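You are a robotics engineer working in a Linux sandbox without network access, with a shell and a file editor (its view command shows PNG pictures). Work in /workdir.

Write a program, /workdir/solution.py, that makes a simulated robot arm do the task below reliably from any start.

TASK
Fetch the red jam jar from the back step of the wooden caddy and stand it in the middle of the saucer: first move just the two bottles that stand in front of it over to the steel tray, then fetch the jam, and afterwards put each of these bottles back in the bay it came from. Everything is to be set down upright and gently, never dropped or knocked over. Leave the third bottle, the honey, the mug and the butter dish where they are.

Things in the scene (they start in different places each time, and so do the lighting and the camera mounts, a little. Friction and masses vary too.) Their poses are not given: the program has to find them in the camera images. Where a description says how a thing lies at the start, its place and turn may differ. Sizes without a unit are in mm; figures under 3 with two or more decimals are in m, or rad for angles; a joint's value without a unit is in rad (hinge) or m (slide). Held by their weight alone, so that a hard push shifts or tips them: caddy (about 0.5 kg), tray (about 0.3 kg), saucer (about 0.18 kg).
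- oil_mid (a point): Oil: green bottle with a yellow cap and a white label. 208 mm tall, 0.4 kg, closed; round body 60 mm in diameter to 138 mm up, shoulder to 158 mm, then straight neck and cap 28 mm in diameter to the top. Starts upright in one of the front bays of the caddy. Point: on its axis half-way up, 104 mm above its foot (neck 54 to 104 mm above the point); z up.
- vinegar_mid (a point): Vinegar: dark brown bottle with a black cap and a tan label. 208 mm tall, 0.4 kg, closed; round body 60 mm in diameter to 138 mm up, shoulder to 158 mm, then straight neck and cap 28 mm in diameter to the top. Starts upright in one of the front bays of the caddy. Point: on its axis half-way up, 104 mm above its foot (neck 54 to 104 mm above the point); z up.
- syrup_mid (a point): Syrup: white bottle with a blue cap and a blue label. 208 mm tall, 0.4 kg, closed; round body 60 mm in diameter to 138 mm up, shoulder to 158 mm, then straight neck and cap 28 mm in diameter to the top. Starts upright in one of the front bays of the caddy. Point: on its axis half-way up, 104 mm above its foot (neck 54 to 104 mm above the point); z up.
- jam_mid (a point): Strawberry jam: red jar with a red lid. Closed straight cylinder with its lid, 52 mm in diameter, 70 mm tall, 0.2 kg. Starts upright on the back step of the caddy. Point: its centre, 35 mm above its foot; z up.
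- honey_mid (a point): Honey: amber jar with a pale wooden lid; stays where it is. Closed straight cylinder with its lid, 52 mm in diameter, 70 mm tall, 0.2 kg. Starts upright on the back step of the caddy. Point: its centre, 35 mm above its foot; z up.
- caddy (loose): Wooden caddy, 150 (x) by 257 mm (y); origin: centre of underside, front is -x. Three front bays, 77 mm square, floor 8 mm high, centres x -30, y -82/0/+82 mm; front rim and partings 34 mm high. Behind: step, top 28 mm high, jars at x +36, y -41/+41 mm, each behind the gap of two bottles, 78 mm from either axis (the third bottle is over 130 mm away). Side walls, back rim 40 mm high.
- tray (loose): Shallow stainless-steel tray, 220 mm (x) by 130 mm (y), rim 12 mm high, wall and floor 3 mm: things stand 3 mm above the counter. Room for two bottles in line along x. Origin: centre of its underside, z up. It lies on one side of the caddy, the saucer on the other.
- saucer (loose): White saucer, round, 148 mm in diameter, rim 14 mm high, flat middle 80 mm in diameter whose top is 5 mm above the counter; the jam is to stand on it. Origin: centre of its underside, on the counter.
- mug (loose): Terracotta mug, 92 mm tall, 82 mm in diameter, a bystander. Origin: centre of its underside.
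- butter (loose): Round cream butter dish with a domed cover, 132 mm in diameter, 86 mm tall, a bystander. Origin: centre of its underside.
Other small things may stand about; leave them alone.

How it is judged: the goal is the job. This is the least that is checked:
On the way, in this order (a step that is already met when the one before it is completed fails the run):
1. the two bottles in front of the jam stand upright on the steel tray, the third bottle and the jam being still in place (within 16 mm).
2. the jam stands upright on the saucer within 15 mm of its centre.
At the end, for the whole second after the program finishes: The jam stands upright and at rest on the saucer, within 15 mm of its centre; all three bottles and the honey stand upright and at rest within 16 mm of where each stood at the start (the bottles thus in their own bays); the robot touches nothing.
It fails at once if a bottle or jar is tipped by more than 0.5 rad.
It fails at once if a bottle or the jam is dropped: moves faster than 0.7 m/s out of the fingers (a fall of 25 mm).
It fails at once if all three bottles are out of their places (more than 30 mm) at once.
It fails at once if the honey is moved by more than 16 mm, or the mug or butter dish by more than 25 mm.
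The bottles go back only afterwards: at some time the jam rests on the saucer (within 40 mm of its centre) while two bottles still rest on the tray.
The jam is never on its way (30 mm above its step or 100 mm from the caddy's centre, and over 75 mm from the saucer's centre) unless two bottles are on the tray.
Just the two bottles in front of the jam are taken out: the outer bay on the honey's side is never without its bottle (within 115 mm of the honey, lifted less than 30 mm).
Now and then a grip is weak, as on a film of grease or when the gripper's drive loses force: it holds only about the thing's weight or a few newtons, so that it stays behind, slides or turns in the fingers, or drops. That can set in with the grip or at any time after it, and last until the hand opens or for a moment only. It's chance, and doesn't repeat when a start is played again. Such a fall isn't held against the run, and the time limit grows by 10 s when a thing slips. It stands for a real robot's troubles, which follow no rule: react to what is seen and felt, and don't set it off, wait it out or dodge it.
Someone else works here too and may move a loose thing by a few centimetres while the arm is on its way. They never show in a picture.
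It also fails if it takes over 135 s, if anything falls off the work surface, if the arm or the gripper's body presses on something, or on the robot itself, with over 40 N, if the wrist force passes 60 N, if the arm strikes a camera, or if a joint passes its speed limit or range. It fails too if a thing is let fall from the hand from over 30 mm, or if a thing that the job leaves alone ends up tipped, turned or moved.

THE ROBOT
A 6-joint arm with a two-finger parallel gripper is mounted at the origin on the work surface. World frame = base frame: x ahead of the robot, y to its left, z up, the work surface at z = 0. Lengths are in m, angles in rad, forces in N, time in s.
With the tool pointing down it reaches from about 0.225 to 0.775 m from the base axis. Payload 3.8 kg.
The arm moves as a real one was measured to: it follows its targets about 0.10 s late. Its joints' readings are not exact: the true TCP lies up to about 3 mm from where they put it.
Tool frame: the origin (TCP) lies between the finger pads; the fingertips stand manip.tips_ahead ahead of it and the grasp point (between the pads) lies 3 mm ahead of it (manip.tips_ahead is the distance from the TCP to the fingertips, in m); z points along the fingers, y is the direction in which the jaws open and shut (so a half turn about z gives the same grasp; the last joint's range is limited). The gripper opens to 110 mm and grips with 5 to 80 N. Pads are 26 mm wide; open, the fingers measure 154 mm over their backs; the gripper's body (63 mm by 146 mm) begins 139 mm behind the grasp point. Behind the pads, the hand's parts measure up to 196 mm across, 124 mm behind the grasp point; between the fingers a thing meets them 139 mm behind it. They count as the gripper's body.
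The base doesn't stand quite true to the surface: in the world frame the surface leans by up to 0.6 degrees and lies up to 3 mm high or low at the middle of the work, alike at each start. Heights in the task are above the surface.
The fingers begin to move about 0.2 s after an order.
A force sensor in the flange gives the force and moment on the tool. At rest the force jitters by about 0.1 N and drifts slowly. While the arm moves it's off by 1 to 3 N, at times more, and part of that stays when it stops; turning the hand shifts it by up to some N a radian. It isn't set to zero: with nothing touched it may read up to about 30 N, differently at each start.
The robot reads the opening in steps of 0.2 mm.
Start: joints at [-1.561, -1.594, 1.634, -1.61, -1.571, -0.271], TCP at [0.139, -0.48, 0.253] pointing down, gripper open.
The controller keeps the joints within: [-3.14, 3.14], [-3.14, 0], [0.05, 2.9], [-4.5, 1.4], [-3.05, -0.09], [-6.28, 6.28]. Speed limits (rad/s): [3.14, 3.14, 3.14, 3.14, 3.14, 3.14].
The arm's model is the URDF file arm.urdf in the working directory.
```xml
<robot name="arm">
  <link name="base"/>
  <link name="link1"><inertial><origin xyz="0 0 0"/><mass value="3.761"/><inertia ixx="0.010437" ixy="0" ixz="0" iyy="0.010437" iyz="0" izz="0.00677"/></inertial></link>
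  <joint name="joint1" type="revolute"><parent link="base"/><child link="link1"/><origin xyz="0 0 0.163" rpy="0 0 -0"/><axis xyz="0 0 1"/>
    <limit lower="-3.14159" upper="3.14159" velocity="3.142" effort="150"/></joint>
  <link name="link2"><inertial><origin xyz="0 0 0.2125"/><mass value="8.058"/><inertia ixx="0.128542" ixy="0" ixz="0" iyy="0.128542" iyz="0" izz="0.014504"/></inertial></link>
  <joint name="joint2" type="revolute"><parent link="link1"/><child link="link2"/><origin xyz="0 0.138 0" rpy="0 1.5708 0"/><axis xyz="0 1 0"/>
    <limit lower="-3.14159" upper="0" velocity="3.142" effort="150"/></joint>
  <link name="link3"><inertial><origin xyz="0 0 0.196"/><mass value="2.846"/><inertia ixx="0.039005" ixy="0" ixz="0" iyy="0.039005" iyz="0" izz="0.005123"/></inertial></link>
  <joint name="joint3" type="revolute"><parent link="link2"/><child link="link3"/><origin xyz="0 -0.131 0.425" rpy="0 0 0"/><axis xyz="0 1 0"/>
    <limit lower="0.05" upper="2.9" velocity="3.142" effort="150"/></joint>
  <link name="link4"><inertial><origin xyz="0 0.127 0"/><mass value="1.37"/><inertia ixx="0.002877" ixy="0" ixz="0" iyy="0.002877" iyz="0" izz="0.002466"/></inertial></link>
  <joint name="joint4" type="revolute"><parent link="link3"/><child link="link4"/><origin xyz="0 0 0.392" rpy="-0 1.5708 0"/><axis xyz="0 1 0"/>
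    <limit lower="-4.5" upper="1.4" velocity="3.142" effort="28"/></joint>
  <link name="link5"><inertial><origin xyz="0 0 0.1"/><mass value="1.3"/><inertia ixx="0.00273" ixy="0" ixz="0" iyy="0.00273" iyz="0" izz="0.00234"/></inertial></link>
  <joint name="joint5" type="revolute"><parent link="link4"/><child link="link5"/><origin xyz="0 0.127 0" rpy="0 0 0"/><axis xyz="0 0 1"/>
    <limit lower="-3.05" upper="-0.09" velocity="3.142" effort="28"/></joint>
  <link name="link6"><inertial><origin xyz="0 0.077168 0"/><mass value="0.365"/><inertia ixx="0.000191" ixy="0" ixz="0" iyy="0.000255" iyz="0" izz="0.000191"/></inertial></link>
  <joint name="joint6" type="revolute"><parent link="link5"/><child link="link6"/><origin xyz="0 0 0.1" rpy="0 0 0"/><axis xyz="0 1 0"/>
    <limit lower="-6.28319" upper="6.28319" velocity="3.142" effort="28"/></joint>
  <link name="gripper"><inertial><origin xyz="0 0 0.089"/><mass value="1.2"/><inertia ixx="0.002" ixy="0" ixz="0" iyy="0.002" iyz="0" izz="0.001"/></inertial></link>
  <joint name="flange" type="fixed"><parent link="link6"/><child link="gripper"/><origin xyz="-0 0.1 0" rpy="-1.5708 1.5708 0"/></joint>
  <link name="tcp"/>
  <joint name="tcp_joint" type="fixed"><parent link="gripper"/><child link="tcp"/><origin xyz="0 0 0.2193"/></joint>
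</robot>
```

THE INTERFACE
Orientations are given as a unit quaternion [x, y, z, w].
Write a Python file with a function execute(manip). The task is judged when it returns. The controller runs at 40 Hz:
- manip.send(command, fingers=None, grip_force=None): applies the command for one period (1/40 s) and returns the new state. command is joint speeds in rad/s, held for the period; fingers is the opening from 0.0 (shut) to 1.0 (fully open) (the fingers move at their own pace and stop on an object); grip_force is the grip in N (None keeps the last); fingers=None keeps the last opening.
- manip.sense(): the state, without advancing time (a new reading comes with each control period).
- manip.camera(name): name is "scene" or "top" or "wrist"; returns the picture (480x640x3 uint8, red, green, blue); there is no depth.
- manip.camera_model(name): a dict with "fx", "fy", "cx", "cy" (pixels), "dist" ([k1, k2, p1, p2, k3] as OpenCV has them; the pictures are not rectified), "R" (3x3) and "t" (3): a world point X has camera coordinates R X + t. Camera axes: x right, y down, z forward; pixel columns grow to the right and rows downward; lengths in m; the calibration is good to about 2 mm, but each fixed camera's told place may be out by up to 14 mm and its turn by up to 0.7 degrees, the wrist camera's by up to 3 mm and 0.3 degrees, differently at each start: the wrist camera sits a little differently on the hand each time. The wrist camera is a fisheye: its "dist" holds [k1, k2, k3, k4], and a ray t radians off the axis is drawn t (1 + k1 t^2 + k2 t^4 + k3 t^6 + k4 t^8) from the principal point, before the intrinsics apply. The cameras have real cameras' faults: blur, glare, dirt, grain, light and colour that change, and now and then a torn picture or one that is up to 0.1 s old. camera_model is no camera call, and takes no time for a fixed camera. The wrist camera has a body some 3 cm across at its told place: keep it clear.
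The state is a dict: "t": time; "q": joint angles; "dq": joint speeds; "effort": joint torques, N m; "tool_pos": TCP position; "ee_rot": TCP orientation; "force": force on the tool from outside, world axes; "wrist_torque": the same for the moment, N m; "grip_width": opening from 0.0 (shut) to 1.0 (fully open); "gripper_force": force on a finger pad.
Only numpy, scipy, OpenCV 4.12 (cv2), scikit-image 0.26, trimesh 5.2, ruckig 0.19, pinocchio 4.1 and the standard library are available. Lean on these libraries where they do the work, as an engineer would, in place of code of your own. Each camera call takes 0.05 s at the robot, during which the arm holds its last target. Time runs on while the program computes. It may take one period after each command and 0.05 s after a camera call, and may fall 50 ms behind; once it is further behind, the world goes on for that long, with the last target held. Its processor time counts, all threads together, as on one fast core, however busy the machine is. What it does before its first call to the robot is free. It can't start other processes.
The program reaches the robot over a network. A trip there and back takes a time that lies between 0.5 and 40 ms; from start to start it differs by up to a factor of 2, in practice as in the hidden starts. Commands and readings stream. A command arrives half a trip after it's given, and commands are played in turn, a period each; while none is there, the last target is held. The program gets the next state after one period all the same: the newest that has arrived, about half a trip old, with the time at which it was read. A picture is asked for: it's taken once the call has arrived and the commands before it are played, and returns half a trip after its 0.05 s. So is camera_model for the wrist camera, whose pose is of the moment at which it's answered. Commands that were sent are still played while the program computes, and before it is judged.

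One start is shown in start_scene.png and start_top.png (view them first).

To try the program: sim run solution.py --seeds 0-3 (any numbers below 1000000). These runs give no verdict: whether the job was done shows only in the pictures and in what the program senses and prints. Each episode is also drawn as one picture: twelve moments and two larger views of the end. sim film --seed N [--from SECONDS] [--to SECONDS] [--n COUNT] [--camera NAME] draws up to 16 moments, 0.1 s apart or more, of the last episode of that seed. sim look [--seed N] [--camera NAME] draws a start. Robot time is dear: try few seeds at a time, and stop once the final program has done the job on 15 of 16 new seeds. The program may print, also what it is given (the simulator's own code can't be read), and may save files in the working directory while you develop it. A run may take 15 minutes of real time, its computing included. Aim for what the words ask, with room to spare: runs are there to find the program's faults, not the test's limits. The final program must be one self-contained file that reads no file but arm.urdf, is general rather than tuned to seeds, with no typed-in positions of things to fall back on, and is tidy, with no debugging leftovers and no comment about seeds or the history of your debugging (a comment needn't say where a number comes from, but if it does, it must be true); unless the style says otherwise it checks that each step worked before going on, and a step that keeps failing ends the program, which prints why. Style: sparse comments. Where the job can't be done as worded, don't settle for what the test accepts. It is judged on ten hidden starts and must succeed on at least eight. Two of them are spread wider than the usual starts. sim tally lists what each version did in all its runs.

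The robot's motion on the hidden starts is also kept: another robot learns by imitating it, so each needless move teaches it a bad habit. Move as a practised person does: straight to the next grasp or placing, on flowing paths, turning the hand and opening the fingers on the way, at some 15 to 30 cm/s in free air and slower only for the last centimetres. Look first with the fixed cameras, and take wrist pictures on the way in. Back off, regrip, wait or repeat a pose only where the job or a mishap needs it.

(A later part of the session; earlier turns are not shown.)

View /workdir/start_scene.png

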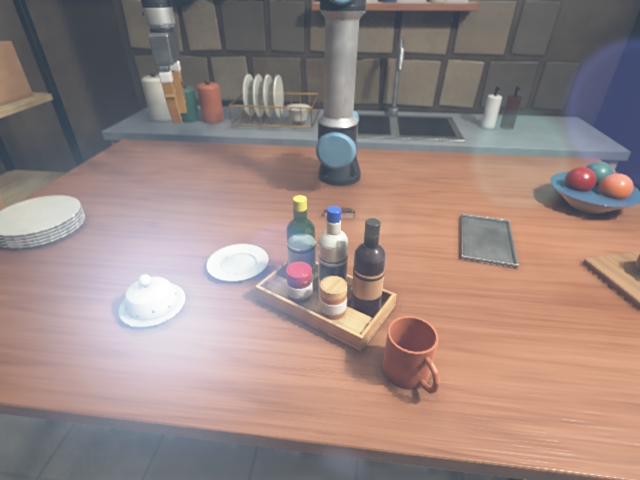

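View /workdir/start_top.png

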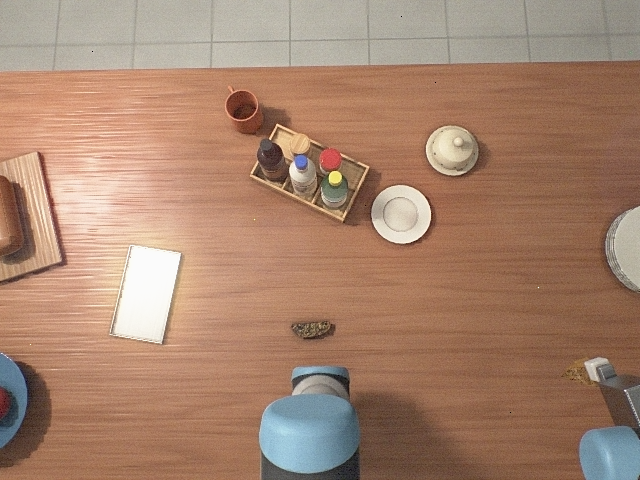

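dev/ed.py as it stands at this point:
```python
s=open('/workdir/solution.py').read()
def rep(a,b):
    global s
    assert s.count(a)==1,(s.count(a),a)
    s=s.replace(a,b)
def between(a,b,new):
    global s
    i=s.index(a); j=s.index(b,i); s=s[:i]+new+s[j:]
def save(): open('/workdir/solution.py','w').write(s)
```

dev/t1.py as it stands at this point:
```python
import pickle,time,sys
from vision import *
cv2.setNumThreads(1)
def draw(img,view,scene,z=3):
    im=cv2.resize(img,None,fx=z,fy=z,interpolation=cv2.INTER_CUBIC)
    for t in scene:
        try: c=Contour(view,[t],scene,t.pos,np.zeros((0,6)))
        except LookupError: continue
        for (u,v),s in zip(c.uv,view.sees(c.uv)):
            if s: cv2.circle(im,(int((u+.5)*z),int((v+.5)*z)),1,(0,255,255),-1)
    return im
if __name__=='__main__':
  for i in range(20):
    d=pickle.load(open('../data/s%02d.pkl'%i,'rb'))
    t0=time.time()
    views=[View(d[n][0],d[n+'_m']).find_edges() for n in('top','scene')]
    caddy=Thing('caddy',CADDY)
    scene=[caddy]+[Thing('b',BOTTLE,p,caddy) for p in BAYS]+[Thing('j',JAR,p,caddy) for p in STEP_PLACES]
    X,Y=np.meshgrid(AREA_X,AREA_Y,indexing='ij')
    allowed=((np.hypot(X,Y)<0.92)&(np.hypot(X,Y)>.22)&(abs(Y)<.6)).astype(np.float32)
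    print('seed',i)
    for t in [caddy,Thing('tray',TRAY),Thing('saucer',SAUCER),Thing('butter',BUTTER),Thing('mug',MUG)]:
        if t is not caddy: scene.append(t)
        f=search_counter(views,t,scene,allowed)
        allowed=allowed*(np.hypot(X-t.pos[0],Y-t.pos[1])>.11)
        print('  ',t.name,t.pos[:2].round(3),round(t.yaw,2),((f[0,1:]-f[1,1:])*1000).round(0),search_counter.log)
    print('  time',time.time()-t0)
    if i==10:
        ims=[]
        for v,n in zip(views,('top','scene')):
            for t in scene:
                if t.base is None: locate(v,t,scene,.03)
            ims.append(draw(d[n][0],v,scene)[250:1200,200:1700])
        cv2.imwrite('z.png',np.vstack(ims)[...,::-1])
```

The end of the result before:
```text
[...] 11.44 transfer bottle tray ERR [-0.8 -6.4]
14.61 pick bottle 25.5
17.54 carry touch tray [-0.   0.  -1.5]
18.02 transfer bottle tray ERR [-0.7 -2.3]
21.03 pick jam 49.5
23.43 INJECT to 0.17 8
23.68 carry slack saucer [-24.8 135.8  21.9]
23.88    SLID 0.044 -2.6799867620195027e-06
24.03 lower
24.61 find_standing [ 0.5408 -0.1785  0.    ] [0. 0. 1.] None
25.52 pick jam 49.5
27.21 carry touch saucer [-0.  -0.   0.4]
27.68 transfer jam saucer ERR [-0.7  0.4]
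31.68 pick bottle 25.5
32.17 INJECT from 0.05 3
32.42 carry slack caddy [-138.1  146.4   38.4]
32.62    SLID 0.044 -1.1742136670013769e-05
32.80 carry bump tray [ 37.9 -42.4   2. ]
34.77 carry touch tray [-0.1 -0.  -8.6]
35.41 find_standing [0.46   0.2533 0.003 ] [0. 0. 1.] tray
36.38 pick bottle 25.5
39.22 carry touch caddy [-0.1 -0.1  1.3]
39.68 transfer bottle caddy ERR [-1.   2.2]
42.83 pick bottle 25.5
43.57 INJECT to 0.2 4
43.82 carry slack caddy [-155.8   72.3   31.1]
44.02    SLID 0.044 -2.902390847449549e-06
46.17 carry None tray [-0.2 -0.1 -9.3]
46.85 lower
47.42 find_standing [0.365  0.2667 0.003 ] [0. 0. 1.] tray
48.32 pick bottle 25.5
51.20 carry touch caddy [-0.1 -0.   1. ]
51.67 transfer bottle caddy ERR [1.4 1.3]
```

```bash
cd /workdir; sed -n '1,/^# -* the job/p' solution.py; awk 'length>122' solution.py; wc -l solution.py
```

```text
"""Fetch the jam from behind two bottles, stand it on the saucer, and put the bottles back."""
import itertools
from collections import deque
from dataclasses import dataclass

import cv2
import numpy as np
import pinocchio as pin
from scipy.interpolate import BSpline
from scipy.ndimage import uniform_filter1d
from scipy.optimize import minimize
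from scipy.spatial.transform import Rotation
from skimage.graph import route_through_array

UP = np.array([0.0, 0.0, 1.0])


class Failure(Exception):
    """The job cannot go on."""


class Mishap(Exception):
    """A try went wrong; the hand is empty and may try again."""


def rot_z(angle):
    c, s = np.cos(angle), np.sin(angle)
    return np.array([[c, -s, 0.0], [s, c, 0.0], [0.0, 0.0, 1.0]])


def wrap(angle):
    return (angle + np.pi) % (2 * np.pi) - np.pi


# ---------------------------------------------------------------- shapes

def circle(r, z, step=0.006):
    """Edge samples: rows of point and tangent."""
    a = np.linspace(0, 2 * np.pi, max(24, int(2 * np.pi * r / step)), endpoint=False)
    c, s = np.cos(a), np.sin(a)
    return np.c_[r * c, r * s, np.full_like(a, z), -s, c, np.zeros_like(a)]


def line(a, b, step=0.008):
    a, b = np.array(a, float), np.array(b, float)
    length = np.linalg.norm(b - a)
    n = max(2, int(length / step))
    points = a + np.outer((np.arange(n) + 0.5) / n, b - a)
    return np.c_[points, np.tile((b - a) / length, (n, 1))]


def rectangle(hx, hy, z, z_front=None):
    zf = z if z_front is None else z_front
    return np.vstack([line((-hx, -hy, zf), (-hx, hy, zf)), line((hx, -hy, z), (hx, hy, z)),
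                      line((-hx, -hy, z), (hx, -hy, z)), line((-hx, hy, z), (hx, hy, z))])


def turned_surface(*rings):
    """Surface samples, rows of point and normal, from profile pieces (r0, z0, r1, z1, number of rings)."""
    rows = []
    for r0, z0, r1, z1, count in rings:
        for u in (np.arange(count) + 0.5) / count:
            ring = circle(r0 + u * (r1 - r0), z0 + u * (z1 - z0), 0.007)
            rows.append(np.c_[ring[:, :3], ring[:, 4] * (z1 - z0), -ring[:, 3] * (z1 - z0), np.full(len(ring), r0 - r1)])
    return np.vstack(rows)


@dataclass(eq=False)
class Shape:
    edges: np.ndarray
    outline: np.ndarray = None   # level edges, for the search over the whole counter
    cylinders: tuple = ()        # radius, bottom, top
    boxes: tuple = ()            # low corner, high corner
    surface: np.ndarray = None   # for watching it in the fingers
    round: bool = True

    @property
    def height(self):
        return self.cylinders[-1][2]

    @property
    def grip_width(self):
        return 2 * self.cylinders[-1][0]


BOTTLE = Shape(np.vstack([circle(0.014, 0.208, 0.003), circle(0.030, 0.138), circle(0.030, 0.0)]),
               cylinders=((0.030, 0.0, 0.138), (0.014, 0.160, 0.208)),
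               surface=turned_surface((0.030, 0.0, 0.030, 0.138, 11), (0.030, 0.138, 0.014, 0.158, 3),
                                      (0.014, 0.158, 0.014, 0.208, 7), (0.014, 0.208, 0.005, 0.208, 3)))
JAR = Shape(np.vstack([circle(0.026, 0.070, 0.004), circle(0.026, 0.0)]), cylinders=((0.026, 0.0, 0.070),),
            surface=turned_surface((0.026, 0.0, 0.026, 0.070, 12), (0.026, 0.070, 0.010, 0.070, 5)))
MUG = Shape(np.vstack([circle(0.041, 0.092), circle(0.036, 0.092), circle(0.041, 0.0)]),
            outline=circle(0.039, 0.092), cylinders=((0.041, 0.0, 0.092),))
BUTTER = Shape(circle(0.066, 0.010), outline=circle(0.066, 0.010), cylinders=((0.047, 0.010, 0.045),))
SAUCER = Shape(np.vstack([circle(0.074, 0.013), circle(0.041, 0.005, 0.012)]), outline=circle(0.074, 0.013))
TRAY = Shape(np.vstack([rectangle(0.110, 0.065, 0.012), rectangle(0.110, 0.065, 0.0)]),
             outline=rectangle(0.109, 0.064, 0.010),
             boxes=(((-0.110, -0.065, 0.0), (0.110, 0.065, 0.012)),), round=False)
CADDY = Shape(np.vstack([rectangle(0.075, 0.1285, 0.040, 0.034), rectangle(0.0688, 0.1224, 0.040, 0.034),
                         rectangle(0.075, 0.1285, 0.0), line((0.0085, -0.12, 0.028), (0.0085, 0.12, 0.028))]
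                        + [line((-0.068, y, 0.034), (0.008, y, 0.034)) for y in (-0.0435, -0.0385, 0.0385, 0.0435)]),
              outline=np.vstack([rectangle(0.075, 0.1285, 0.038), rectangle(0.069, 0.122, 0.038)]),
              boxes=(((-0.075, -0.1285, 0.0), (0.075, 0.1285, 0.028)),), round=False)
BAYS = np.array([[-0.030, y, 0.008] for y in (-0.082, 0.0, 0.082)])
STEP_PLACES = np.array([[0.036, y, 0.028] for y in (-0.041, 0.041)])
TRAY_FLOOR, SAUCER_FLOOR = 0.003, 0.005
LEEWAY = {CADDY: 0.004, SAUCER: 0.007, TRAY: 0.018}  # how well a set-down must be aimed
KEEP_OFF = {BOTTLE: 0.030, JAR: 0.026, MUG: 0.075, BUTTER: 0.066}  # radii; the mug's takes in its handle


class Thing:
    """A shape with a pose; `base` is the thing it stands on, and moves with."""

    def __init__(self, name, shape, pos=(0, 0, 0), base=None):
        self.name, self.shape, self.base = name, shape, base
        self.pos, self.rot = np.array(pos, float), np.eye(3)
        self.doubt = np.inf  # how far off the wrist camera's last fix of it may be

    @property
    def yaw(self):
        return np.arctan2(self.rot[1, 0], self.rot[0, 0])

    def to_world(self, local):
        return self.pos + np.asarray(local) @ self.rot.T

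    def to_local(self, world):
        return (np.asarray(world) - self.pos) @ self.rot

    def contour(self, eye):
        """Edges and silhouette lines as seen from `eye`: points and tangents."""
        parts = [self.shape.edges]
        ex, ey, _ = self.to_local(eye)
        for r, z0, z1 in self.shape.cylinders:
            if np.hypot(ex, ey) > 3 * r:
                for side in (-1, 1):
                    a = np.arctan2(ey, ex) + side * np.arccos(r / np.hypot(ex, ey))
                    parts.append(line((r * np.cos(a), r * np.sin(a), z0), (r * np.cos(a), r * np.sin(a), z1), 0.005))
        edges = np.vstack(parts)
        return self.to_world(edges[:, :3]), edges[:, 3:] @ self.rot.T

    def hides(self, points, eye, skin=0.001):
        p = self.to_local(points)
        d = self.to_local(eye) - p
        d[np.abs(d) < 1e-9] = 1e-9
        hidden = np.zeros(len(p), bool)
        for r, z0, z1 in self.shape.cylinders:
            ta, tb = (z0 + skin - p[:, 2]) / d[:, 2], (z1 - skin - p[:, 2]) / d[:, 2]
            lo, hi = np.maximum(np.minimum(ta, tb), 0), np.minimum(np.maximum(ta, tb), 1)
            t = np.clip(-(p[:, :2] * d[:, :2]).sum(1) / (d[:, :2] ** 2).sum(1), lo, hi)
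            hidden |= (lo < hi) & (np.hypot(*(p[:, :2] + t[:, None] * d[:, :2]).T) < r - skin / 2)
        for low, high in self.shape.boxes:
            ta, tb = (np.add(low, skin) - p) / d, (np.subtract(high, skin) - p) / d
            hidden |= np.maximum(np.minimum(ta, tb).max(1), 0) < np.minimum(np.maximum(ta, tb).min(1), 1)
        return hidden


def group_of(thing, scene):
    return [thing] + [other for other in scene if other.base is thing]


def place_group(thing, scene, pos, yaw):
    shift_things(group_of(thing, scene), thing.pos.copy(), np.r_[pos - thing.pos, 0, 0, wrap(yaw - thing.yaw)])


def shift_things(things, pivot, twist):
    turn = pin.exp3(twist[3:])
    for thing in things:
        thing.pos = pivot + turn @ (thing.pos - pivot) + twist[:3]
        thing.rot = turn @ thing.rot


# ---------------------------------------------------------------- vision

def edge_field(lab, valid=None):
    """Colour edges as double-angle vectors: raw, and saturating above the picture's own grain."""
    gx, gy = cv2.Sobel(lab, cv2.CV_32F, 1, 0), cv2.Sobel(lab, cv2.CV_32F, 0, 1)
    weights = np.array([[1.0, 4.0, 4.0]], np.float32)
    xx, yy, xy = (cv2.transform(cv2.multiply(a, b), weights) for a, b in ((gx, gx), (gy, gy), (gx, gy)))
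    power = xx + yy
    sample = power[::4, ::4] if valid is None else power[::4, ::4][valid[::4, ::4] > 0]
    gain = 1 / (power + 6 * np.median(sample) + 100)
    if valid is not None:
        gain *= valid
    a, b = xx - yy, 2 * xy
    return cv2.merge([a, b, power]), cv2.merge([a * gain, b * gain])


def sample(field, u, v, mode=cv2.INTER_LINEAR):
    return cv2.remap(field, u.astype(np.float32, copy=False), v.astype(np.float32, copy=False), mode)


class View:
    """A picture with the camera that took it."""

    def __init__(self, image, model, fisheye=False):
        self.R, self.t = np.asarray(model["R"]), np.asarray(model["t"])
        self.eye = -self.R.T @ self.t
        self.focal, self.centre = np.array([model["fx"], model["fy"]]), np.array([model["cx"], model["cy"]])
        self.dist, self.fisheye = np.asarray(model["dist"]), fisheye
        self.lab = cv2.GaussianBlur(cv2.cvtColor(image, cv2.COLOR_RGB2LAB).astype(np.float32), (5, 5), 0.9)

    def find_edges(self, blind=()):
        """`blind` holds point sets whose hulls cover what is to be ignored."""
        self.valid = np.zeros(self.lab.shape[:2], np.uint8)
        self.valid[3:-3, 3:-3] = 1
        for points in blind:
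            cv2.fillConvexPoly(self.valid, cv2.convexHull(self.project(points).round().astype(np.int32)), 0)
        self.raw, self.field = edge_field(self.lab, self.valid)
        self.soft = cv2.GaussianBlur(self.field, (7, 7), 1.3)
        return self

    def displace(self, shift):
        self.eye = self.eye + shift
        self.t = -self.R @ self.eye
        return self

    def project(self, points):
        c = points @ self.R.T + self.t
        k = self.dist
        if self.fisheye:
            rho = np.hypot(c[:, 0], c[:, 1]) + 1e-9
            a = np.arctan2(rho, c[:, 2])
            xy = c[:, :2] * (a * np.polyval([k[3], k[2], k[1], k[0], 1], a * a) / rho)[:, None]
        else:
            x, y = (c[:, :2] / np.maximum(c[:, 2:], 1e-3)).T
            r2 = x * x + y * y
            radial = np.polyval([k[4], k[1], k[0], 1], r2)
            xy = np.c_[x * radial + 2 * k[2] * x * y + k[3] * (r2 + 2 * x * x),
                       y * radial + 2 * k[3] * x * y + k[2] * (r2 + 2 * y * y)]
        return xy * self.focal + self.centre

    def sees(self, uv):
        return sample(self.valid, uv[:, :1], uv[:, 1:], cv2.INTER_NEAREST)[:, 0] > 0

    def colours(self, points):
        uv = self.project(points.reshape(-1, 3)).reshape(-1, points.shape[-2], 2)
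        return sample(self.lab, uv[..., 0], uv[..., 1])


class Contour:
    """The unhidden edges of a rigid group in one view, and how they shift along the twists in `axes`."""

    def __init__(self, view, group, scene, pivot, axes):
        points, tangents = map(np.vstack, zip(*(thing.contour(view.eye) for thing in group)))
        shown = np.linalg.norm(points - view.eye, axis=1) > 0.15
        for thing in scene:
            if np.linalg.norm(thing.pos[:2] - pivot[:2]) < 0.35:
                shown[shown] = ~thing.hides(points[shown], view.eye)
        if shown.sum() < 8:
            raise LookupError
        self.view, self.group, self.pivot, self.axes = view, group, pivot, axes
        self.points, self.tangents = points[shown], tangents[shown]
        self.linearise()

    def linearise(self):
        points = self.points
        moves = [self.tangents] + [axis[:3] + (points - self.pivot) @ pin.skew(axis[3:]).T for axis in self.axes]
        uv = self.view.project(np.vstack([points] + [points + 1e-4 * m for m in moves])).reshape(-1, len(points), 2)
        self.uv, run, self.flow = uv[0], (uv[1] - uv[0]) / 1e-4, (uv[2:] - uv[0]) / 1e-4
        angle, length = np.arctan2(run[:, 0], -run[:, 1]), np.hypot(*run.T)
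        self.normal = np.c_[np.cos(angle), np.sin(angle)]
        self.double = np.c_[np.cos(2 * angle), np.sin(2 * angle)].astype(np.float32)
        self.weight = np.minimum(length / np.median(length), 1).astype(np.float32)

    def move(self, step):
        twist = step @ self.axes
        turn = pin.exp3(twist[3:])
        shift_things(self.group, self.pivot, twist)
        self.points = (self.points - self.pivot) @ turn.T + self.pivot + twist[:3]
        self.tangents, self.pivot = self.tangents @ turn.T, self.pivot + twist[:3]
        self.linearise()

    def best_step(self, steps, most=120):
        """The step, among those offered, that lays the contour on the most edges."""
        pick = slice(None, None, -(-len(self.uv) // most))
        steps32, flow, uv = (a.astype(np.float32) for a in (steps, self.flow[:, pick], self.uv[pick]))
        seen = sample(self.view.soft, uv[:, 0] + steps32 @ flow[..., 0], uv[:, 1] + steps32 @ flow[..., 1],
                      cv2.INTER_NEAREST)
        return steps[np.argmax(seen.reshape(len(steps), -1) @ (self.double[pick] * self.weight[pick, None]).ravel())]

    def fine_step(self, window, prior, offset):
        """A robust least-squares step towards the nearest edges."""
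        d = np.arange(-4, 4.1, 0.5)
        u, v = (self.uv[:, i, None] + self.normal[:, i, None] * d for i in (0, 1))
        raw = sample(self.view.raw, u, v)
        power = (raw[..., :2] * self.double[:, None]).sum(2) + raw[..., 2]
        match = (sample(self.view.field, u, v) * self.double[:, None]).sum(2)[:, 1:-1]
        left, mid, right = power[:, :-2], power[:, 1:-1], power[:, 2:]
        merit = ((mid > left) & (mid >= right)) * np.maximum(match, 0) * np.exp(-0.5 * (d[1:-1] / window) ** 2)
        at = np.arange(len(u)), merit.argmax(1)
        error = d[1:-1][at[1]] + 0.25 * (right - left)[at] / np.maximum((2 * mid - left - right)[at], 1e-3) * (merit[at] > 0)
        jac = (self.flow * self.normal).sum(2).T
        weighted = jac.T * (0.1 * merit[at] * self.weight)
        info = weighted @ jac + np.diag(1 / np.square(prior))
        step = np.linalg.solve(info, weighted @ error - offset / np.square(prior))
        return step, np.sqrt(np.diag(np.linalg.inv(info)))

    def support(self):
        """How well the contour lies on edges, 0 to 1, and the share of it that is in sight."""
        seen = self.view.sees(self.uv) * self.weight
        match = (sample(self.view.field, self.uv[:, :1], self.uv[:, 1:])[:, 0] * self.double).sum(1)
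        return float(match @ seen / (seen.sum() + 3)), float(seen.sum() / self.weight.sum())


@dataclass
class Match:
    score: float = 0.0
    in_sight: float = 0.0
    sigma: float = np.inf

    @property
    def good(self):
        return self.score > 0.36 and self.in_sight > 0.25 and self.sigma < 0.006


def grid(*spans):
    ticks = [np.arange(-round(half / step), round(half / step) + 1) * step for half, step in spans]
    return np.stack(np.meshgrid(*ticks, indexing="ij"), -1).reshape(-1, len(spans))


def align(view, group, scene, pivot, axes, grids, prior):
    """Move a rigid group along `axes` until it matches the picture: grid searches, then least squares."""
    try:
        for steps in grids:
            contour = Contour(view, group, scene, pivot, axes)
            contour.move(contour.best_step(steps))
            pivot = contour.pivot
    except LookupError:
        return Match()
    offset = np.zeros(len(axes))
    for window in (2.5, 1.5, 1.2):
        step, sigma = contour.fine_step(window, prior, offset)
        contour.move(step)
        offset += step
    return Match(*contour.support(), sigma[:2].max())


def locate(view, thing, scene, reach):
    """Find a standing thing, with what stands on it, within `reach` of its believed place.
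    It stays where it was unless the match is good."""
    group, pos, yaw = group_of(thing, scene), thing.pos.copy(), thing.yaw
    turn = 0.0 if thing.shape.round else 1.0
    step = np.clip(3 * np.linalg.norm(view.eye - pos) / view.focal[0], 0.004, 0.006)
    grids = [grid((reach, step), (reach, step), (turn * 0.14, 0.07), (0, 1)),
             grid((0.006, 0.002), (0.006, 0.002), (turn * 0.05, 0.025), (0, 1))]
    match = align(view, group, scene, pos, np.eye(6)[[0, 1, 5, 2]], grids, [0.02, 0.02, 0.1 * turn + 1e-4, 0.003])
    if match.good:
        pos, yaw = np.r_[thing.pos[:2], pos[2]], thing.yaw
    place_group(thing, scene, pos, yaw)
    return match


def fit_lean(view, thing, scene):
    """Let a thing that has been located as if upright lean about its top."""
    grids = [grid((0.006, 0.003), (0.006, 0.003), (0.36, 0.04), (0.36, 0.04)),
             grid((0.004, 0.002), (0.004, 0.002), (0.06, 0.02), (0.06, 0.02))]
    top = thing.to_world(UP * thing.shape.height)
    return align(view, [thing], scene, top, np.eye(6)[[0, 1, 3, 4]], grids, [0.01, 0.01, 0.05, 0.05])


CELL = 0.004
AREA_X, AREA_Y = np.arange(0.12, 0.95, CELL), np.arange(-0.70, 0.70, CELL)


def plan_edges(view, z):
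    """Edges in the picture as laid flat on the plane at height z; rows run along x, columns along y."""
    coarse = np.stack(np.meshgrid(AREA_X[::4], AREA_Y[::4], [z], indexing="ij"), -1)[:, :, 0]
    uv = view.project(coarse.reshape(-1, 3)).reshape(*coarse.shape[:2], 2).astype(np.float32)
    uv = cv2.warpAffine(uv, np.eye(2, 3) * 4, (len(AREA_Y), len(AREA_X)), borderMode=cv2.BORDER_REPLICATE)
    flat = cv2.remap(view.lab, uv, None, cv2.INTER_LINEAR, borderMode=cv2.BORDER_REPLICATE)
    return edge_field(flat, cv2.remap(view.valid, uv, None, cv2.INTER_NEAREST))[1]


def outline_scores(field, outline, yaw):
    points, tangents = outline[:, :3] @ rot_z(yaw).T, outline[:, 3:] @ rot_z(yaw).T
    half = int(np.abs(points[:, :2]).max() / CELL) + 2
    cells = (points[:, :2] / CELL).round().astype(int) + half
    angle = 2 * np.arctan2(tangents[:, 1], -tangents[:, 0])
    kernel = np.zeros((2 * half + 1, 2 * half + 1, 2), np.float32)
    np.add.at(kernel, (cells[:, 0], cells[:, 1]), np.c_[np.cos(angle), np.sin(angle)] / len(points))
    return sum(cv2.filter2D(field[..., i], -1, kernel[..., i], borderType=cv2.BORDER_CONSTANT) for i in (0, 1))


def candidates(views, shape, allowed, count):
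    """The likeliest places and turns for a shape anywhere on the counter, allowing for the cameras' errors."""
    fields = [cv2.GaussianBlur(plan_edges(view, shape.outline[0, 2]), (3, 3), 0.7) for view in views]
    yaws = [0.0] if shape.round else np.linspace(-np.pi / 2, np.pi / 2, 27)
    slack = np.ones((9, 9), np.uint8)
    scores = np.array([sum(cv2.dilate(outline_scores(f, shape.outline, yaw), slack) for f in fields) for yaw in yaws])
    best = cv2.blur(scores.max(0), (5, 5)) * allowed
    for _ in range(count):
        i, j = np.unravel_index(best.argmax(), best.shape)
        yield np.array([AREA_X[i], AREA_Y[j], 0.0]), yaws[scores[:, i, j].argmax()]
        cv2.circle(best, (int(j), int(i)), int(0.05 / CELL), 0, -1)


def search_counter(views, thing, scene, allowed):
    """Put a thing where the fixed cameras agree on it. Returns how far off each camera sees it,
    or None if neither does."""
    trials = []
    for pos, yaw in candidates(views, thing.shape, allowed, 2):
        sightings = []
        for view in views:
            place_group(thing, scene, pos, yaw)
            match = locate(view, thing, scene, 0.035)
            sightings.append((match.good * match.score * min(1, 2 * match.in_sight), *thing.pos, thing.yaw))
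        trials.append(np.array(sightings))
        if trials[-1][:, 0].min() > 0.62:
            break
    best = max(trials, key=lambda sightings: np.square(sightings[:, 0]).sum())
    if best[:, 0].max() < 0.4:
        return None
    mean = np.average(best[:, 1:], axis=0, weights=best[:, 0] ** 3)
    place_group(thing, scene, mean[:3], mean[3])
    return (best[:, 1:4] - mean[:3]) * (best[:, :1] > 0)


# ---------------------------------------------------------------- paths

DT = 1 / 40
ACCELERATION = 0.8
SPACING = 0.001


def arc_length(points):
    return np.r_[0, np.cumsum(np.linalg.norm(np.diff(points, axis=0), axis=1))]


def along(points, s, at):
    return np.stack([np.interp(at, s, column) for column in points.T], -1)


def resample(points, count):
    s = arc_length(points)
    return along(points, s, np.linspace(0, s[-1], count))


def ease(x):
    x = np.clip(x, 0, 1)
    return x * x * (3 - 2 * x)


def rough_route(start, end, centres, radii):
    """The cheapest way over a grid, keeping out of the circles and within the arm's reach."""
    cell, corner = 0.012, np.minimum(start, end) - 0.25
    rows, columns = ((np.abs(end - start) + 0.5) / cell).astype(int)
    places = corner + cell * np.moveaxis(np.mgrid[:rows, :columns], 0, -1)
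    inside = np.maximum(radii - np.linalg.norm(places[:, :, None] - centres, axis=-1), 0)
    beyond = np.maximum(np.abs(np.linalg.norm(places, axis=-1) - 0.5) - 0.22, 0)
    cost = 1 + ((inside / 0.02) ** 4).sum(-1) + (beyond / 0.02) ** 2
    ends = [tuple(((p - corner) / cell).round().astype(int)) for p in (start, end)]
    return np.vstack([start, corner + cell * np.array(route_through_array(cost, *ends)[0][1:-1]), end])


def route_around(start, end, centres, radii):
    """A smooth, taut route that keeps as far as it can outside the given circles."""
    points = resample(rough_route(start, end, centres, radii), 24)
    first, second = (np.diff(np.eye(len(points)), n, axis=0) for n in (1, 2))
    stiffness = first.T @ first + 4 * second.T @ second

    def cost(x):
        points[1:-1] = x.reshape(-1, 2) / 100
        away = points[:, None] - centres
        distance = np.linalg.norm(away, axis=2) + 1e-9
        inside = np.maximum(radii - distance, 0)
        slope = 2 * stiffness @ points - 6 * ((inside / distance)[..., None] * away).sum(1)
        return 1e4 * ((points * (stiffness @ points)).sum() + 3 * np.square(inside).sum()), 100 * slope[1:-1].ravel()

    cost(minimize(cost, 100 * points[1:-1].ravel(), jac=True, method="L-BFGS-B", options={"maxiter": 120}).x)
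    return BSpline(np.r_[[0] * 3, np.linspace(0, 1, len(points) - 2), [1] * 3], points, 3)(np.linspace(0, 1, 200))


def flight(route, corners, rise, fall):
    """Lay a height profile, corners of (distance, z), over a route. Its first and last legs are vertical;
    `rise` and `fall` are how much of them may be rounded off."""
    corners = np.array(corners)
    lengths = np.linalg.norm(np.diff(corners, axis=0), axis=1) + 1e-9
    cuts = np.r_[min(rise, lengths[0]), np.minimum(lengths[1:-1] / 2, 0.09), min(fall, lengths[-1])] / lengths
    u = np.linspace(0, 1, 40)[:, None]
    parts = [corners[:1]]
    for i in range(1, len(corners) - 1):
        a, b, c = corners[i - 1:i + 2]
        parts.append((1 - u) ** 2 * (b + (a - b) * cuts[i - 1]) + 2 * u * (1 - u) * b + u * u * (b + (c - b) * cuts[i]))
    profile = np.vstack(parts + [corners[-1:]])
    profile = resample(profile, int(arc_length(profile)[-1] / SPACING) + 3)
    return np.c_[along(route, arc_length(route), profile[:, 0]), profile[:, 1]]


def upper_hull(points):
    hull = []
    for p in points:
        while len(hull) > 1 and np.linalg.det([hull[-1] - hull[-2], p - hull[-2]]) > -1e-9:
            hull.pop()
        hull.append(p)
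    return hull


def straight(start, end):
    return np.linspace(start, end, int(np.linalg.norm(end - start) / SPACING) + 8)


class Path:
    """Tool poses (x, y, z, yaw, tilt) about SPACING apart, run through as fast as their limits and bends allow."""

    def __init__(self, points, angles, limits):
        self.poses = np.c_[points, np.broadcast_to(angles, (len(points), 2))]
        self.limits = np.broadcast_to(limits, len(points))
        self.index = np.arange(len(points))
        self.at, self.speed = 0.0, 0.0
        self.retime()

    def retime(self):
        self.s = arc_length(self.poses[:, :3]) + 1e-5 * self.index
        rates = np.gradient(self.poses, self.s, axis=0)
        bend = uniform_filter1d(np.linalg.norm(np.gradient(rates[:, :3], self.s, axis=0), axis=1), 7)
        squared = np.min([self.limits ** 2, 1.2 * ACCELERATION / (np.abs(bend) + 1e-6),
                          (1.8 / (np.abs(rates[:, 3]) + 4 * np.abs(rates[:, 4]) + 1e-6)) ** 2], axis=0)
        squared[-1] = 0.01 ** 2
        braking = 2 * ACCELERATION * self.s
        self.allowed = np.sqrt(np.minimum.accumulate((squared + braking)[::-1])[::-1] - braking + 1e-6)

    @property
    def left(self):
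        return self.index[-1] - self.at

    def advance(self):
        s = np.interp(self.at, self.index, self.s)
        allowed = np.interp(s + self.speed * DT / 2, self.s, self.allowed)
        self.speed = np.clip(allowed, self.speed - 3 * ACCELERATION * DT, self.speed + ACCELERATION * DT)
        self.at = np.interp(s + self.speed * DT, self.s, self.index)
        return along(self.poses, self.index, self.at)

    def bend(self, shift, by):
        """Shift the rest of the path, wholly so from index `by` on; its height changes sooner."""
        span = max(by - self.at, 4)
        spans = np.array([span, span, min(span, 40), span, span])
        self.poses += ease((self.index[:, None] - self.at) / spans) * shift
        self.retime()


# ---------------------------------------------------------------- arm

GRIP_FORCE = 22.0
STROKE = 0.110
FINGER_SPEED = 0.13
PICTURE_TIME = 0.05
STALEST = 0.1


def tool_down(yaw, tilt=0.0):
    """The tool pointing down, its jaws moving along the direction `yaw`, tilted about that direction."""
    return rot_z(yaw) @ np.array([[0.0, 1, 0], [1, 0, 0], [0, 0, -1]]) @ pin.exp3(np.array([0, tilt, 0.0]))


def corners_of(*spans):
    return np.array(list(itertools.product(*spans)), float)


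class Arm:
    def __init__(self, manip):
        self.manip = manip
        self.model = pin.buildModelFromUrdf("arm.urdf")
        self.data, self.tcp = self.model.createData(), self.model.getFrameId("tcp")
        self.states = deque([manip.sense()], maxlen=14)
        self.q = np.array(self.state["q"])
        pos, rot = self.tool()
        self.pose = np.r_[pos, np.arctan2(rot[1, 1], rot[0, 1]), 0.0]
        self.opening = self.fingers = self.width
        self.lens = manip.camera_model("wrist")
        self.mount = np.asarray(self.lens["R"]) @ rot, np.asarray(self.lens["R"]) @ pos + self.lens["t"]
        self.camera_error = {"top": np.zeros(3), "scene": np.zeros(3)}

    @property
    def state(self):
        return self.states[-1]

    @property
    def width(self):
        return self.state["grip_width"] * STROKE

    @property
    def firm(self):
        return self.state["gripper_force"] > 0.98 * GRIP_FORCE

    def tool(self, ago=0.0):
        times = np.array([state["t"] for state in self.states])
        pos = along(np.array([state["tool_pos"] for state in self.states]), times, times[-1] - ago)
        quats = np.array([state["ee_rot"] for state in self.states])
        quat = along(quats * np.sign(quats @ quats[-1])[:, None], times, times[-1] - ago)
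        return pos, Rotation.from_quat(quat).as_matrix()

    def jolt(self, count=1):
        """The mean of the last `count` force readings, beyond the level of the last third of a second."""
        forces = np.array([state["force"] for state in self.states])
        return forces[-count:].mean(0) - np.median(forces, axis=0)

    def solve(self, pose):
        q, goal = self.q.copy(), pin.SE3(tool_down(*pose[3:]), np.array(pose[:3]))
        for _ in range(10):
            jac = pin.computeFrameJacobian(self.model, self.data, q, self.tcp, pin.LOCAL)
            pin.framesForwardKinematics(self.model, self.data, q)
            error = pin.log6(self.data.oMf[self.tcp].actInv(goal)).vector
            if np.abs(error).max() < 2e-5:
                if np.all((q > self.model.lowerPositionLimit + 0.03) & (q < self.model.upperPositionLimit - 0.03)):
                    return q
                break
            q += np.linalg.solve(jac.T @ jac + 1e-7 * np.eye(6), jac.T @ error)
        raise Failure(f"{np.round(pose[:3], 3)} is out of reach")

    def step(self, pose=None):
        if pose is not None:
            self.pose = np.array(pose)
        speeds = (self.solve(self.pose) - self.q) / DT
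        speeds /= max(1.0, np.abs(speeds).max() / 2.4)
        self.q += speeds * DT
        if self.opening > self.width:
            self.fingers = max(self.fingers, self.width)
        self.fingers += np.clip(self.opening - self.fingers, -FINGER_SPEED * DT, 2 * FINGER_SPEED * DT)
        self.states.append(self.manip.send(speeds, fingers=self.fingers / STROKE, grip_force=GRIP_FORCE))

    def wait(self, seconds, until=lambda: False):
        for _ in range(round(seconds / DT)):
            if until():
                break
            self.step()
        return until()

    def move(self, end, speed):
        path = Path(straight(self.pose[:3], end), self.pose[3:], speed)
        while path.left > 0:
            self.step(path.advance())

    def halt(self):
        """Stop where the arm really is, rather than where its target has run ahead to."""
        self.step(np.r_[self.state["tool_pos"], self.pose[3:]])

    def hand_parts(self):
        """Convex pieces of the hand, in the tool frame."""
        inner = self.width / 2 - 0.002
        parts = [corners_of((-0.028, 0.032), (-0.073, 0, 0.073), (-0.136, -0.16))]
        for side in (-1, 1):
            tip = corners_of((-0.016, 0.016), side * (inner + np.array([0, 0.008])), (0.025,))
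            root = corners_of((-0.017, 0.017), side * (inner + np.array([0, 0.048])), (-0.075, -0.125))
            parts.append(np.vstack([tip, root]))
        return parts

    def view(self, name):
        image = self.manip.camera(name)
        self.states.append(self.manip.sense())
        pos, rot = self.tool(ago=PICTURE_TIME)
        if name == "wrist":
            turn = self.mount[0] @ rot.T
            view = View(image, dict(self.lens, R=turn, t=self.mount[1] - turn @ pos), fisheye=True)
        else:
            view = View(image, self.manip.camera_model(name)).displace(-self.camera_error[name])
        view.tool, view.drift = (pos, rot), (pos - self.tool(ago=PICTURE_TIME + STALEST)[0])[:2]
        return view.find_edges([pos + part @ rot.T for part in self.hand_parts()])


# ---------------------------------------------------------------- the job
        error = d[1:-1][at[1]] + 0.25 * (right - left)[at] / np.maximum((2 * mid - left - right)[at], 1e-3) * (merit[at] > 0)
1163 solution.py
```

```bash
cd /workdir/dev; python - <<'E'
from ed import *
rep("def edge_field(lab, valid=None):","def edge_field(lab, valid):")
between("    sample = power[::4","    a, b = xx",'''    grain = np.median(power[::4, ::4][valid[::4, ::4] > 0])
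    gain = valid / (power + 6 * grain + 100)
''')
rep('''        error = d[1:-1][at[1]] + 0.25 * (right - left)[at] / np.maximum((2 * mid - left - right)[at], 1e-3) * (merit[at] > 0)
''','''        subpixel = (right - left)[at] / np.maximum((2 * mid - left - right)[at], 1e-3)
        error = d[1:-1][at[1]] + 0.25 * np.clip(subpixel, -1, 1)
''')
rep("def find_edges(self, blind=()):","def find_edges(self, blind):")
rep('''        self.t = -self.R @ self.eye
        return self
''','''        self.t = -self.R @ self.eye
''')
rep('''            view = View(image, self.manip.camera_model(name)).displace(-self.camera_error[name])
''','''            view = View(image, self.manip.camera_model(name))
            view.displace(-self.camera_error[name])
''')
rep('''    def view(self, name):
''','''    def view(self, name):
        """A picture, with the tool's pose in it and how far the tool may have drifted since, if it is stale."""
''')
save()
E
cd ..; cat > dev/t7.py <<'E'
import sys,pickle; sys.path.insert(0,'/workdir')
from solution import *
cv2.setNumThreads(1)
for i in range(20):
    d=pickle.load(open('data/s%02d.pkl'%i,'rb')); R=[]
    for k in range(3):
        class M:
            tips_ahead=.022
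            sense=lambda s:d['s2']; camera=lambda s,n:d[n][k]; camera_model=lambda s,n:d[n+'_m']
        j=Job(M()); R.append(np.r_[np.concatenate([t.pos[:2] for t in j.scene[5:]]),j.half_turn/100])
    print(i,[len(r) for r in R],R[0].round(2),'spread %.1f'%(np.ptp(R,axis=0).max()*1000), j.jam.pos.dtype, )
print(View(d['top'][0],d['top_m']).find_edges([]).field.dtype)
E
OMP_NUM_THREADS=1 python dev/t7.py
```

```text
0 [11, 11, 11] [ 0.63 -0.06  0.51  0.25  0.36 -0.23  0.66 -0.3   0.7   0.31  0.  ] spread 1.6 float64
1 [11, 11, 11] [ 0.64  0.11  0.51  0.4   0.54 -0.37  0.69 -0.25  0.7   0.34  0.03] spread 0.6 float64
2 [11, 11, 11] [ 0.68 -0.07  0.43  0.17  0.59 -0.31  0.81 -0.45  0.73  0.26  0.03] spread 0.5 float64
3 [11, 11, 11] [ 0.66 -0.12  0.44  0.29  0.52 -0.36  0.77 -0.4   0.77  0.37  0.03] spread 0.2 float64
4 [11, 11, 11] [ 0.59  0.06  0.4  -0.33  0.38  0.43  0.68 -0.28  0.68  0.3   0.03] spread 0.5 float64
5 [11, 11, 11] [ 0.66  0.01  0.42  0.33  0.57 -0.35  0.71 -0.23  0.69  0.29  0.  ] spread 0.3 float64
6 [11, 11, 11] [ 0.67 -0.03  0.56 -0.3   0.51  0.18  0.79  0.18  0.78 -0.19  0.  ] spread 0.8 float64
7 [11, 11, 11] [ 0.5   0.04  0.3   0.28  0.38 -0.22  0.66 -0.28  0.69  0.32  0.03] spread 0.1 float64
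8 [11, 11, 11] [ 0.61  0.08  0.52 -0.36  0.43  0.2   0.72 -0.17  0.65  0.31  0.  ] spread 1.2 float64
9 [11, 11, 11] [ 0.64  0.02  0.56 -0.32  0.47  0.36  0.67  0.27  0.72 -0.36  0.03] spread 0.5 float64
10 [11, 11, 11] [ 0.69  0.    0.44  0.32  0.48 -0.4   0.69 -0.32  0.75  0.26  0.03] spread 0.1 float64
11 [11, 11, 11] [ 0.61 -0.04  0.51 -0.43  0.36  0.2   0.68  0.33  0.68 -0.32  0.03] spread 1.7 float64
12 [11, 11, 11] [ 0.64  0.06  0.42  0.27  0.51 -0.27  0.68 -0.27  0.7   0.31  0.  ] spread 0.2 float64
13 [11, 11, 11] [ 0.57  0.05  0.47  0.33  0.44 -0.27  0.7   0.33  0.65 -0.27  0.03] spread 0.2 float64
14 [11, 11, 11] [ 0.56  0.04  0.35  0.39  0.48 -0.19  0.62  0.37  0.66 -0.27  0.03] spread 0.7 float64
15 [11, 11, 11] [ 0.6  -0.03  0.42  0.2   0.52 -0.31  0.68 -0.3   0.68  0.33  0.03] spread 0.1 float64
16 [11, 11, 11] [ 0.67  0.07  0.4   0.27  0.57 -0.3   0.73  0.42  0.72 -0.34  0.  ] spread 0.2 float64
17 [11, 11, 11] [ 0.64 -0.    0.37  0.21  0.44 -0.38  0.67  0.31  0.66 -0.27  0.03] spread 0.4 float64
18 [11, 11, 11] [ 0.66 -0.02  0.42  0.26  0.5  -0.36  0.7   0.34  0.69 -0.29  0.03] spread 0.3 float64
19 [11, 11, 11] [ 0.49  0.12  0.4  -0.32  0.3   0.35  0.67  0.31  0.69 -0.29  0.03] spread 0.2 float64
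float32
```

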